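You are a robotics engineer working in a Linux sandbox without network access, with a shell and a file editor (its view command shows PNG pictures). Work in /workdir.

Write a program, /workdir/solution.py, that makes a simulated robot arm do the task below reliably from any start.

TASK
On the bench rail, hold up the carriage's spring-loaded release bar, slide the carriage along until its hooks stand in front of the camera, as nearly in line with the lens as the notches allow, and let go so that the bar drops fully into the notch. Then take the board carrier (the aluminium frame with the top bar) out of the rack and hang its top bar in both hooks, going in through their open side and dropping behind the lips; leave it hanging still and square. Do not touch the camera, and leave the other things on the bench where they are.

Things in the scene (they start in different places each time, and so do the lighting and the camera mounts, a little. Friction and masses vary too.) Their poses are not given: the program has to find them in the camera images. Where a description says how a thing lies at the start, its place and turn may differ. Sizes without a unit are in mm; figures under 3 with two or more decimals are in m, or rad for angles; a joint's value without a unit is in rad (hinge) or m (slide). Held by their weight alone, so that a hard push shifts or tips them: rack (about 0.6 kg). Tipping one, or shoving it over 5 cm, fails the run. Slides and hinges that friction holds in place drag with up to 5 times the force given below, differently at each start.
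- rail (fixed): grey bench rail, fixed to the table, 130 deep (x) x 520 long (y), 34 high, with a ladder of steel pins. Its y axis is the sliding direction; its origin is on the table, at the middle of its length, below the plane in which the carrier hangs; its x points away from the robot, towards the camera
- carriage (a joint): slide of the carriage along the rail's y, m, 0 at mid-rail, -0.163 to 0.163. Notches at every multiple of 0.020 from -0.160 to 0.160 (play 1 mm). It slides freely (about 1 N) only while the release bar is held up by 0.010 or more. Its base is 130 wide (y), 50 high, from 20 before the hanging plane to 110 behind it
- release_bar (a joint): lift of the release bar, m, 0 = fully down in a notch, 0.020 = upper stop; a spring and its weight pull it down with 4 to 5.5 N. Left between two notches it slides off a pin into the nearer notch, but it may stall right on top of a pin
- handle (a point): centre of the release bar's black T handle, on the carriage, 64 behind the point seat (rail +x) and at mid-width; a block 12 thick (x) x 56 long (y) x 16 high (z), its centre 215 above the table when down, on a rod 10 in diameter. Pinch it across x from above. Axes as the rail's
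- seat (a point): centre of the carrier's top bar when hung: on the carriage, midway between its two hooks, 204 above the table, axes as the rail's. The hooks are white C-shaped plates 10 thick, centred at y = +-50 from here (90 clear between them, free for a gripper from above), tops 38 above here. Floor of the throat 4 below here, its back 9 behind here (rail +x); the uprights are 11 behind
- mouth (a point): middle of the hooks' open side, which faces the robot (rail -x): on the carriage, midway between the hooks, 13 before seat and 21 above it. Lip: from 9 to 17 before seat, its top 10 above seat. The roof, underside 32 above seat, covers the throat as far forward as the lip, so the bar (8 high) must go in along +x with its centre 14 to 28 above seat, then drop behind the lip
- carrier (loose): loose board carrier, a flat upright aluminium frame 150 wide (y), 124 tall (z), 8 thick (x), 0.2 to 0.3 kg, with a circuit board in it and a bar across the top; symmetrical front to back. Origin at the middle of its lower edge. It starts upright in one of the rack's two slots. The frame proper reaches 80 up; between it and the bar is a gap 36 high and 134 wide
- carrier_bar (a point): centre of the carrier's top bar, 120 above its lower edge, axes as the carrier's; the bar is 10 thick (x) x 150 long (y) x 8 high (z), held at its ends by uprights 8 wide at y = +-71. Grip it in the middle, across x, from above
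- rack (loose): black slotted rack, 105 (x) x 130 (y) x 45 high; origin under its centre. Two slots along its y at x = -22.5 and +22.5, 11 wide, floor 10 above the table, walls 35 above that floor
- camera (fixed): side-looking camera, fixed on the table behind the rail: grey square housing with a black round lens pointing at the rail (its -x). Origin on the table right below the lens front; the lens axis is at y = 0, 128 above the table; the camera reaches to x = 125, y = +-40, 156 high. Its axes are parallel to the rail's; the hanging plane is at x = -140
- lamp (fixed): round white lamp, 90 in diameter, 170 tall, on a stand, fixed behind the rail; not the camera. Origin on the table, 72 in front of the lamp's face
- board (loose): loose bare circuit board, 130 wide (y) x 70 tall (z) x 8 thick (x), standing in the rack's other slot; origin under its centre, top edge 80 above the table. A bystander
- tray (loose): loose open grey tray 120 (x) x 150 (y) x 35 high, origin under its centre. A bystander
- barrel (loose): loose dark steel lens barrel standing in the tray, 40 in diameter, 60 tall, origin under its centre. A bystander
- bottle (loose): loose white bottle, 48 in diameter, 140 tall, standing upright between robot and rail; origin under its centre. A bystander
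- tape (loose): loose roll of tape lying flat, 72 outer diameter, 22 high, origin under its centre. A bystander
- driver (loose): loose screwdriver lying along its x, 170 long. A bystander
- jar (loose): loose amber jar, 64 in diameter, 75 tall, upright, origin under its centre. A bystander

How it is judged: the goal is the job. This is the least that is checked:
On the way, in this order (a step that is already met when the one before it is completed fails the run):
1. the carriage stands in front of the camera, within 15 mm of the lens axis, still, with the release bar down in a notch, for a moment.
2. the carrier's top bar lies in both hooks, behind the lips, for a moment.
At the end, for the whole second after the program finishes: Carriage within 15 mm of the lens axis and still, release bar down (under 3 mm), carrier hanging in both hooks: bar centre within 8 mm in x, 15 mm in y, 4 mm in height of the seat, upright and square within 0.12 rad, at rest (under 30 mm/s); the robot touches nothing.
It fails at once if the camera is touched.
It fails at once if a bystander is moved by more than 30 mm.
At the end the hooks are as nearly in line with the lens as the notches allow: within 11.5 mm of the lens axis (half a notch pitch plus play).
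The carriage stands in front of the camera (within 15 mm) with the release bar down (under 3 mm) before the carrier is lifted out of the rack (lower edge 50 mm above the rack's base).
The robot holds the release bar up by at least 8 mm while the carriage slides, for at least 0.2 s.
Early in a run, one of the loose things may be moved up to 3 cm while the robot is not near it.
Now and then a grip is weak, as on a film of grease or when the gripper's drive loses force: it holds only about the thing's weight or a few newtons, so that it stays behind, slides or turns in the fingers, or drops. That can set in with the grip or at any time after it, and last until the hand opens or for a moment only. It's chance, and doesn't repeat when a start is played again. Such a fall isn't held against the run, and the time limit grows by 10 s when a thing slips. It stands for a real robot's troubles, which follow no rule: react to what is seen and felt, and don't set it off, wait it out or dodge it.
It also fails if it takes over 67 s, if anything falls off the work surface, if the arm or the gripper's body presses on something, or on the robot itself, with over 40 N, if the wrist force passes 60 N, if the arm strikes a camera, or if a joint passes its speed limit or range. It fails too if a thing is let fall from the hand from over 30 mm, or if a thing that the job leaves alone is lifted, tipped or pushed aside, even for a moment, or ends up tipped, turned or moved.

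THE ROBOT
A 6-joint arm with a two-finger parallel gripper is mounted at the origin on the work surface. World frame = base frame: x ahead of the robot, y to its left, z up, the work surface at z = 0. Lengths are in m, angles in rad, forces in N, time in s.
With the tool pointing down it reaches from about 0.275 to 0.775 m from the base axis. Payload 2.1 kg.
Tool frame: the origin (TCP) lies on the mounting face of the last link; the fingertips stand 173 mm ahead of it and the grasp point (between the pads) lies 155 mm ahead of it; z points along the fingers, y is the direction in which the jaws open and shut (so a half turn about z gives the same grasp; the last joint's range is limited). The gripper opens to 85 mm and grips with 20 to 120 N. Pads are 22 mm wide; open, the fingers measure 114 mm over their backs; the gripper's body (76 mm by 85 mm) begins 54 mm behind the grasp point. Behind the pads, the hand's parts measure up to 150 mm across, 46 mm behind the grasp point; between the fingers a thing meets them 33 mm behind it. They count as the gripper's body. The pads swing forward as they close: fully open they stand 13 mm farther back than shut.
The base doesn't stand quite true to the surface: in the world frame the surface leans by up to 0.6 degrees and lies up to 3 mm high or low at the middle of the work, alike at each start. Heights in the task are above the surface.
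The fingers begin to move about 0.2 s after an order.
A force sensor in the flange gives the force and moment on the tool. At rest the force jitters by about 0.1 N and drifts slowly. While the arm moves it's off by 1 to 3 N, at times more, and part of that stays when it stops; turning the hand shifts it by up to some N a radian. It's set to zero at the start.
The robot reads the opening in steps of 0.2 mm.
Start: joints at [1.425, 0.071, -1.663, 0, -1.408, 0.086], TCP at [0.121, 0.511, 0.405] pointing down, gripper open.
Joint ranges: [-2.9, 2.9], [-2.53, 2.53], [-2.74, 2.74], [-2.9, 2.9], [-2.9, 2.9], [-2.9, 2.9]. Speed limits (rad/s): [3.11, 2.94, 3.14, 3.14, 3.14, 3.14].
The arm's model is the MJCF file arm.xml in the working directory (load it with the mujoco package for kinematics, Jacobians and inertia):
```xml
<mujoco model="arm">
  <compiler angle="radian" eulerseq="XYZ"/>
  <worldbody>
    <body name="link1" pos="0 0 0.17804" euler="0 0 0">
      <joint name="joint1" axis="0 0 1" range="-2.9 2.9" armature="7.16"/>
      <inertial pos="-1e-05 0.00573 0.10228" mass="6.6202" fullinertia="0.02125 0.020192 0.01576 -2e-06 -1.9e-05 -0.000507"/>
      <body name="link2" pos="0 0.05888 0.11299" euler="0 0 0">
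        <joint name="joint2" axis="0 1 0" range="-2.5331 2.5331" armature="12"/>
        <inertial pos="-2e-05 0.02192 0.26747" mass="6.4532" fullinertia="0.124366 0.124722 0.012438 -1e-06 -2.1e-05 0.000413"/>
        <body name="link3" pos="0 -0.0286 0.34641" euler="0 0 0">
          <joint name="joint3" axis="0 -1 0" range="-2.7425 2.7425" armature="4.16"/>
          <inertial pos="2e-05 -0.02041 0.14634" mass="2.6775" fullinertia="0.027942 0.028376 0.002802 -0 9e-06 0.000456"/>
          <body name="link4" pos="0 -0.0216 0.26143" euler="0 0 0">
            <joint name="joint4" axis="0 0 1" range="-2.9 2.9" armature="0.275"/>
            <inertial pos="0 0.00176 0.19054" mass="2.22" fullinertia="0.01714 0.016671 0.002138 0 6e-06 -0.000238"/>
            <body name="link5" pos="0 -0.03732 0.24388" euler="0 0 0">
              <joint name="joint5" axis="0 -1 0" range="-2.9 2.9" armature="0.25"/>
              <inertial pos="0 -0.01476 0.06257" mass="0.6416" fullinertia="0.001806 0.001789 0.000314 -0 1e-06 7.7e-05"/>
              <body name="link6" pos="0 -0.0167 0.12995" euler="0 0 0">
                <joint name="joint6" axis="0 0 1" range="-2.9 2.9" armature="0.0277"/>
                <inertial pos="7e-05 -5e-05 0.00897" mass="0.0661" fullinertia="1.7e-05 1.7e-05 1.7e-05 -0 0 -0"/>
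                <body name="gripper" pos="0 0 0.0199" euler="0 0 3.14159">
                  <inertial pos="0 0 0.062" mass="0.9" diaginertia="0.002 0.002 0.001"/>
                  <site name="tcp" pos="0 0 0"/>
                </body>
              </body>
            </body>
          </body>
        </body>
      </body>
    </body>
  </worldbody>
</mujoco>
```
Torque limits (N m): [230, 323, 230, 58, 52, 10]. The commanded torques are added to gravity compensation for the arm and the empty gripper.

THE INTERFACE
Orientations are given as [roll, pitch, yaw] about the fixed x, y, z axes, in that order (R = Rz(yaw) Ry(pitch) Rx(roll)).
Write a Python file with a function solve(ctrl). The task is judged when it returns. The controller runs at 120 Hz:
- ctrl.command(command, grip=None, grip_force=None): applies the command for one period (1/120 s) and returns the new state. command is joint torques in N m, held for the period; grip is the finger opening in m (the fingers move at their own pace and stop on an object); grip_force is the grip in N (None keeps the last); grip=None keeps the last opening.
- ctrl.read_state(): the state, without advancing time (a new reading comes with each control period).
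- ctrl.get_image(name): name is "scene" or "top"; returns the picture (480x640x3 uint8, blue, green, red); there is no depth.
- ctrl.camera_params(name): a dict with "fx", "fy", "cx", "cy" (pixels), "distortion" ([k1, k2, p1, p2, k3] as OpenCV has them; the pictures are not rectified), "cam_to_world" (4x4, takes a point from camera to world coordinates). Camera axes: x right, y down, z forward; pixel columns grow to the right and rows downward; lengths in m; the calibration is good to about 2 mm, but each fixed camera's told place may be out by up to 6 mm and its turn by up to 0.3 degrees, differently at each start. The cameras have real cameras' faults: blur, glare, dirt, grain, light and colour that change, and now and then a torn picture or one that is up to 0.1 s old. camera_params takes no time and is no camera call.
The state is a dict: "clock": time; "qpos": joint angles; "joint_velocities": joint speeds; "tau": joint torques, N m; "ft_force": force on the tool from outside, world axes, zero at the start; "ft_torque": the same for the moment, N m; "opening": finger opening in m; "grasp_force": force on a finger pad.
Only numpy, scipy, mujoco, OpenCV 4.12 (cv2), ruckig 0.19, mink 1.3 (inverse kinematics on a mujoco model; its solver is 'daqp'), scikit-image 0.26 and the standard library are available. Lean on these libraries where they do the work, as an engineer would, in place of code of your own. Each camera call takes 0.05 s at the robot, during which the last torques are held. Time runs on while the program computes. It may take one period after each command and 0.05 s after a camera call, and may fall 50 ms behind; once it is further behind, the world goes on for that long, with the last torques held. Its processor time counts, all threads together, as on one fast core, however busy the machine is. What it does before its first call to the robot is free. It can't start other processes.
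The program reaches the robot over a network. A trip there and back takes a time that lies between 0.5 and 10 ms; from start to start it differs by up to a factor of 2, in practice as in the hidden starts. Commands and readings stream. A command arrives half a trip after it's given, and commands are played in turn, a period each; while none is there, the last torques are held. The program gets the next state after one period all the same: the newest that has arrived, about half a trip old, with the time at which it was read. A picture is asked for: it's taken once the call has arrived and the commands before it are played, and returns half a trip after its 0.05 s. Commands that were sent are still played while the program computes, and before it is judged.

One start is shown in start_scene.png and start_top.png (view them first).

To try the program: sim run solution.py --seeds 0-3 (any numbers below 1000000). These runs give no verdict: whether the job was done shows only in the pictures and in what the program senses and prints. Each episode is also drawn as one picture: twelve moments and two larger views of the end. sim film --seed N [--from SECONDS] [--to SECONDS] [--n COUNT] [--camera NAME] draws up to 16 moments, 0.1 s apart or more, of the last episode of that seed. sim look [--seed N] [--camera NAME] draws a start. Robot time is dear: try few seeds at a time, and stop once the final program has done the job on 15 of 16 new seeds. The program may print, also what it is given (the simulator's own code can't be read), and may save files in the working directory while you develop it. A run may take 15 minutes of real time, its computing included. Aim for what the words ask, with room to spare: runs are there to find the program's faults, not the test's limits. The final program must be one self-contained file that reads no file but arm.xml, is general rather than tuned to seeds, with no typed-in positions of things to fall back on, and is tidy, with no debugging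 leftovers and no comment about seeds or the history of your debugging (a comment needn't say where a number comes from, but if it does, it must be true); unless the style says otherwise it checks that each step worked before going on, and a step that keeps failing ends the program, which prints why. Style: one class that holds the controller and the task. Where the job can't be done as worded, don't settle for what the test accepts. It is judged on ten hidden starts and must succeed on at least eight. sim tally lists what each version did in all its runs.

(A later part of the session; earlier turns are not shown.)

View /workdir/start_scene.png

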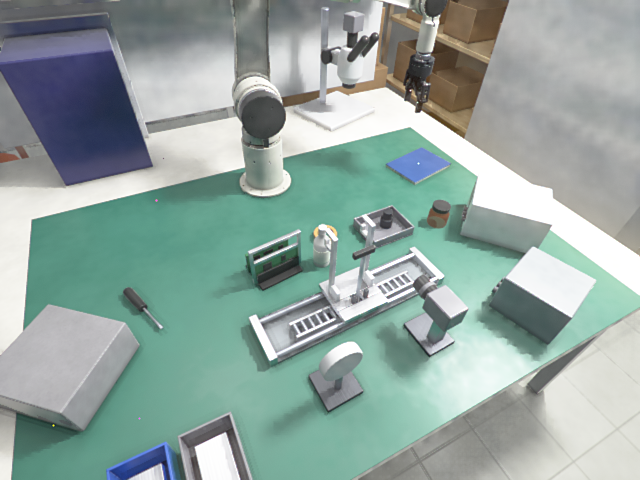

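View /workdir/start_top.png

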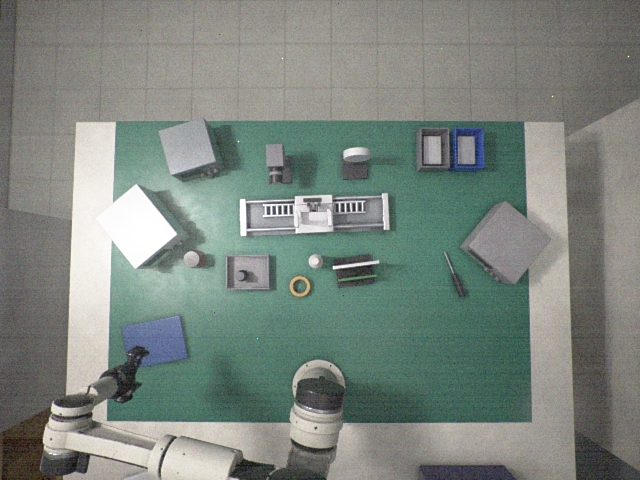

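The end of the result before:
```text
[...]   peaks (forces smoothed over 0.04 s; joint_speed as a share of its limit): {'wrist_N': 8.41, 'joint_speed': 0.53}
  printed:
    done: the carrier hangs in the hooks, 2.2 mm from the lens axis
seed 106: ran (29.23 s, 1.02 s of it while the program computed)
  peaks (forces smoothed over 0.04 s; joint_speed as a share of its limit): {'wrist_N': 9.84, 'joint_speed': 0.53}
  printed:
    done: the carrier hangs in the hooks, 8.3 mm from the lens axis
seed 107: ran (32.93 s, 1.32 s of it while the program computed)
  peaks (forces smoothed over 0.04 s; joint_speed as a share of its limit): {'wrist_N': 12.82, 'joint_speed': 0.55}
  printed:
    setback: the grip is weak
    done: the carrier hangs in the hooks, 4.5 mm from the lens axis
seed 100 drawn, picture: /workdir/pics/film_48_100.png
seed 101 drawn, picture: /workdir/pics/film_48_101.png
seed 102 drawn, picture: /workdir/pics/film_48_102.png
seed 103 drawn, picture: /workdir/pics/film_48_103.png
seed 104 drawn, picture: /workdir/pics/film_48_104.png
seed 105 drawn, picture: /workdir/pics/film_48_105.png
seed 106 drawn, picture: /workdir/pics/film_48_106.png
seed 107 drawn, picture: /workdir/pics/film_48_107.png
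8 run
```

```bash
cd /workdir; sim run solution.py --seeds 108-115 | grep -v drawn; python - <<'E'
import cv2,glob,numpy as np
T=[]
for s in range(100,116):
    im=cv2.imread(sorted(glob.glob('pics/film_*_%d.png'%s))[-1])
    t=np.vstack([cv2.resize(im[675+110:675+310,150:450],(480,320),interpolation=cv2.INTER_CUBIC),cv2.resize(im[675+150:675+350,770:1070],(480,320),interpolation=cv2.INTER_CUBIC)])
    cv2.putText(t,str(s),(4,18),0,.6,(0,255,255),2);T.append(t)
for n,o in(('a',0),('b',8)):cv2.imwrite('/tmp/%s.png'%n,np.vstack([np.hstack(T[o:o+4]),np.hstack(T[o+4:o+8])]))
E
sim tally solution.py
```

View /tmp/a.png

View /tmp/b.png

```text
seed 108: ran (32.04 s, 1.48 s of it while the program computed)
  peaks (forces smoothed over 0.04 s; joint_speed as a share of its limit): {'wrist_N': 8.36, 'joint_speed': 0.5}
  printed:
    done: the carrier hangs in the hooks, 2.1 mm from the lens axis
seed 109: ran (31.44 s, 1.32 s of it while the program computed)
  peaks (forces smoothed over 0.04 s; joint_speed as a share of its limit): {'wrist_N': 9.55, 'joint_speed': 0.52}
  printed:
    done: the carrier hangs in the hooks, 9.2 mm from the lens axis
seed 110: ran (32.55 s, 1.36 s of it while the program computed)
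  peaks (forces smoothed over 0.04 s; joint_speed as a share of its limit): {'wrist_N': 10.13, 'joint_speed': 0.52}
  printed:
    setback: the grip is weak
    done: the carrier hangs in the hooks, 7.5 mm from the lens axis
seed 111: ran (31.69 s, 1.34 s of it while the program computed)
  peaks (forces smoothed over 0.04 s; joint_speed as a share of its limit): {'wrist_N': 8.71, 'joint_speed': 0.52}
  printed:
    done: the carrier hangs in the hooks, 0.2 mm from the lens axis
seed 112: ran (29.12 s, 1.07 s of it while the program computed)
  peaks (forces smoothed over 0.04 s; joint_speed as a share of its limit): {'wrist_N': 8.78, 'joint_speed': 0.54}
  printed:
    done: the carrier hangs in the hooks, 8.0 mm from the lens axis
seed 113: ran (29.78 s, 1.31 s of it while the program computed)
  peaks (forces smoothed over 0.04 s; joint_speed as a share of its limit): {'wrist_N': 8.38, 'joint_speed': 0.55}
  printed:
    done: the carrier hangs in the hooks, 8.5 mm from the lens axis
seed 114: ran (30.86 s, 1.38 s of it while the program computed)
  peaks (forces smoothed over 0.04 s; joint_speed as a share of its limit): {'wrist_N': 10.23, 'joint_speed': 0.54}
  printed:
    done: the carrier hangs in the hooks, 3.4 mm from the lens axis
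seed 115: ran (32.21 s, 1.09 s of it while the program computed)
  peaks (forces smoothed over 0.04 s; joint_speed as a share of its limit): {'wrist_N': 5.68, 'joint_speed': 0.55}
  printed:
    done: the carrier hangs in the hooks, 0.5 mm from the lens axis
8 run
version 1, cap.py: 2 runs, on seeds 0-1; peak wrist force 0 N, highest fall 0 mm, largest shift of a thing to be left alone 0 mm
version 2, cap.py: 14 runs, on seeds 2-15; peak wrist force 0 N, highest fall 0 mm, largest shift of a thing to be left alone 0 mm
version 3, devrun.py: 1 runs, on seeds 0; peak wrist force 11 N, highest fall 0 mm, largest shift of a thing to be left alone 0 mm
version 4, devrun.py: 12 runs, on seeds 7-10,16-23; peak wrist force 11 N, highest fall 0 mm, largest shift of a thing to be left alone 0 mm
version 5, devrun.py: 8 runs, on seeds 24-31; peak wrist force 12 N, highest fall 0 mm, largest shift of a thing to be left alone 0 mm
version 6, inject.py: 1 runs, on seeds 32; peak wrist force 9 N, highest fall 0 mm, largest shift of a thing to be left alone 0 mm
version 7, inject.py: 1 runs, on seeds 33; peak wrist force 9 N, highest fall 0 mm, largest shift of a thing to be left alone 0 mm
version 8, inject.py: 1 runs, on seeds 34; peak wrist force 22 N, highest fall 0 mm, largest shift of a thing to be left alone 0 mm
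version 9, solution.py as it stands: 16 runs, on seeds 100-115; peak wrist force 13 N, highest fall 0 mm, largest shift of a thing to be left alone 0 mm
```

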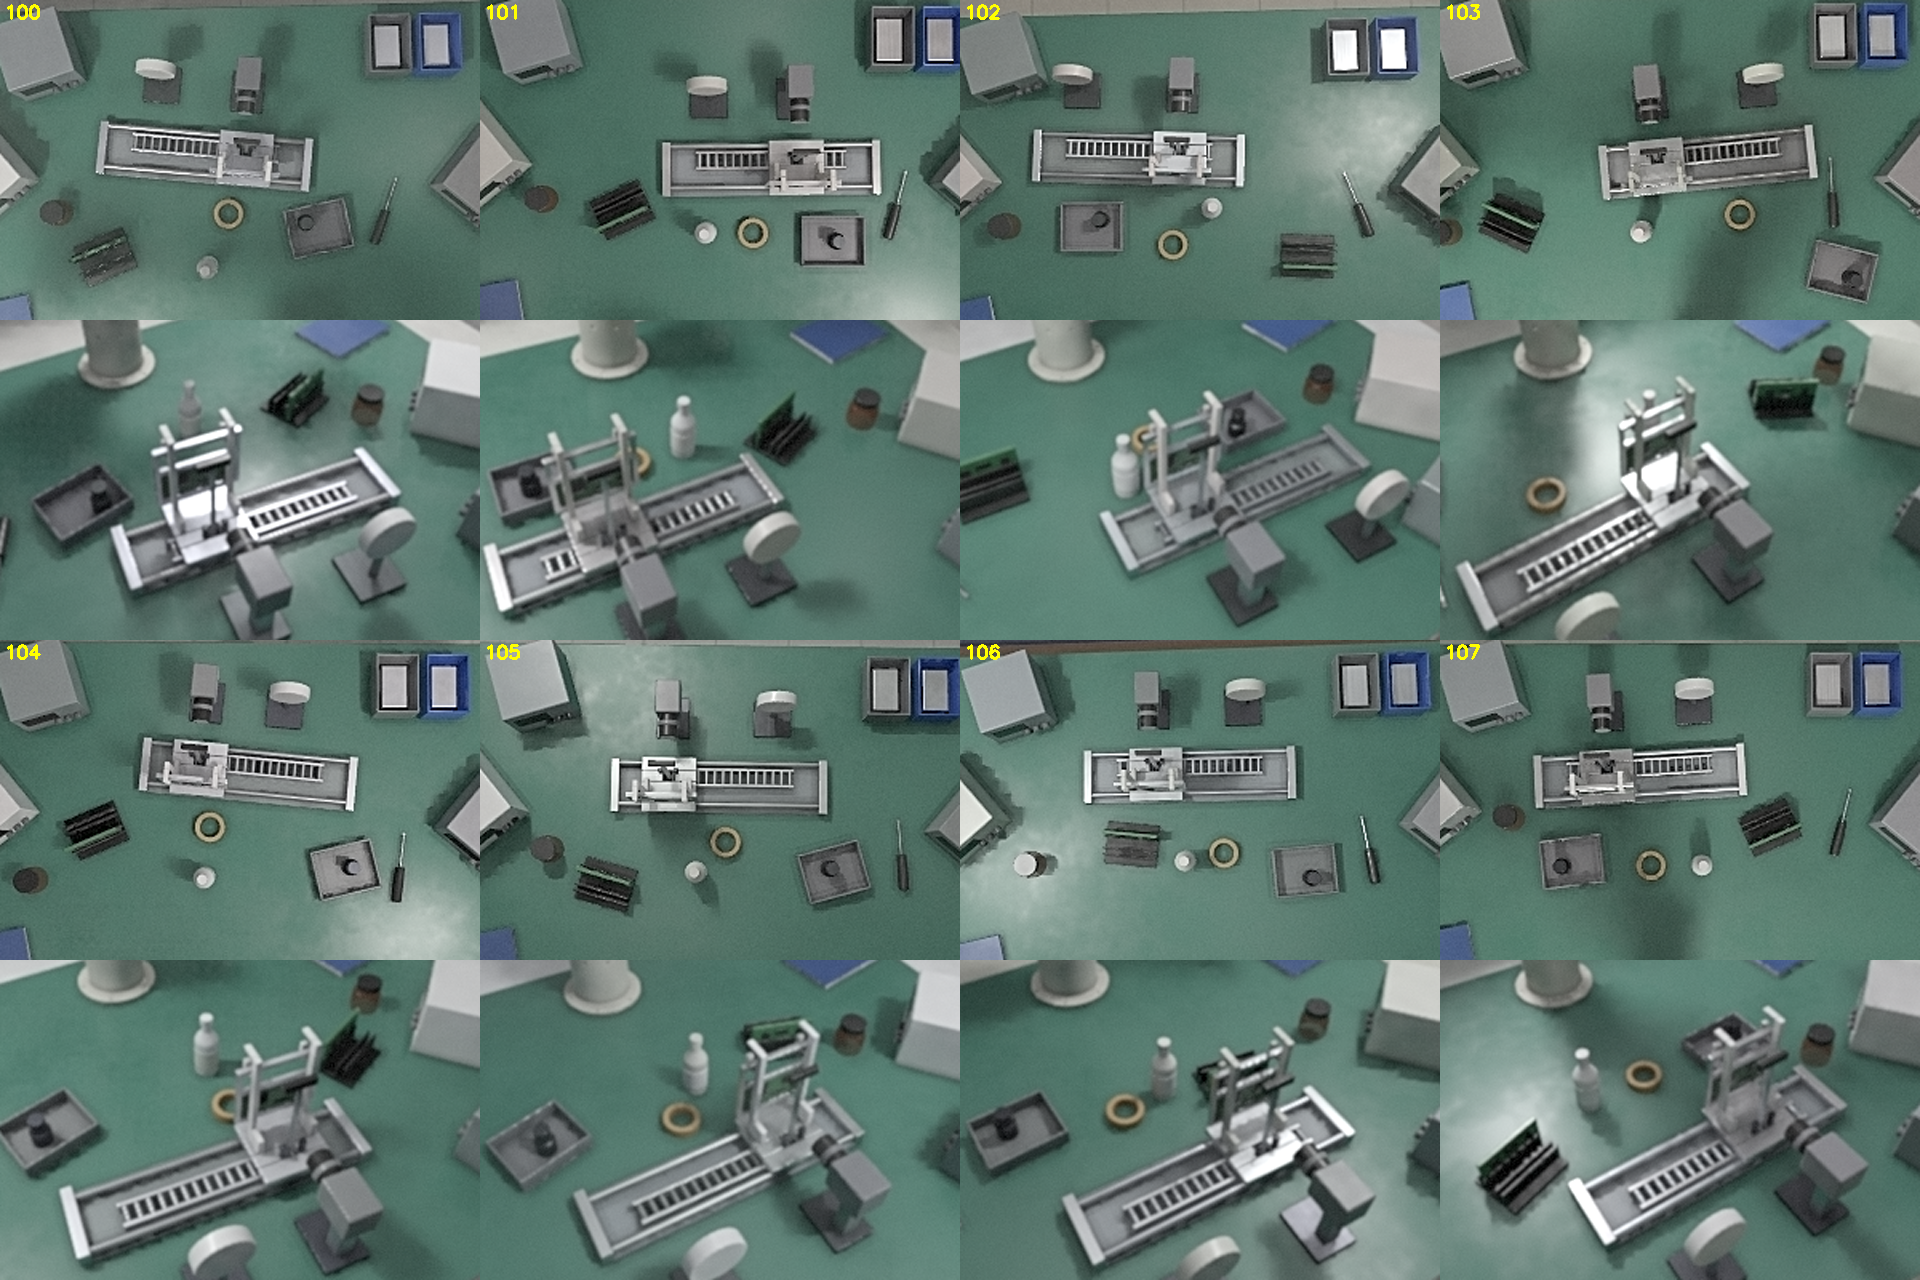

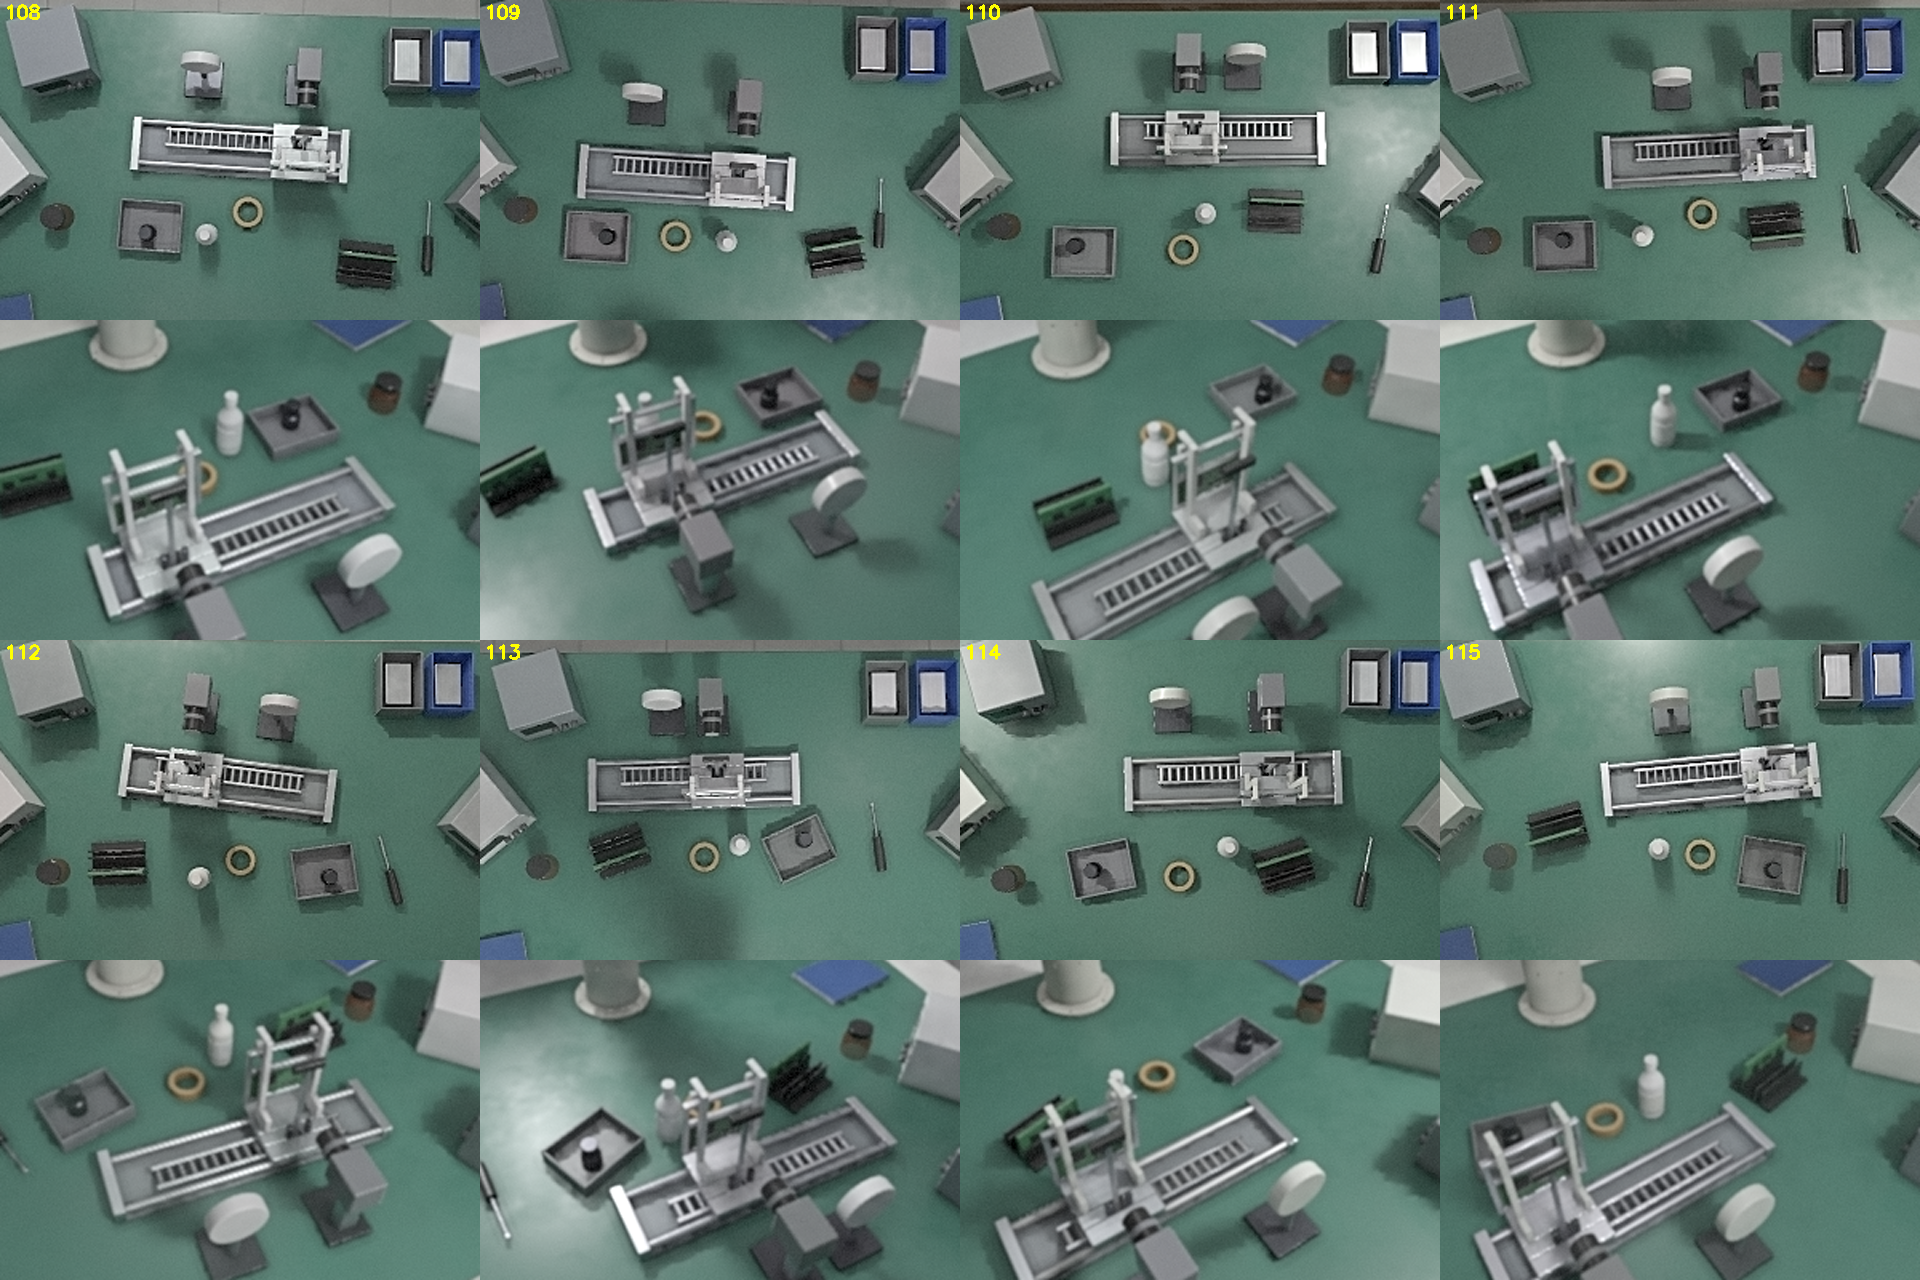

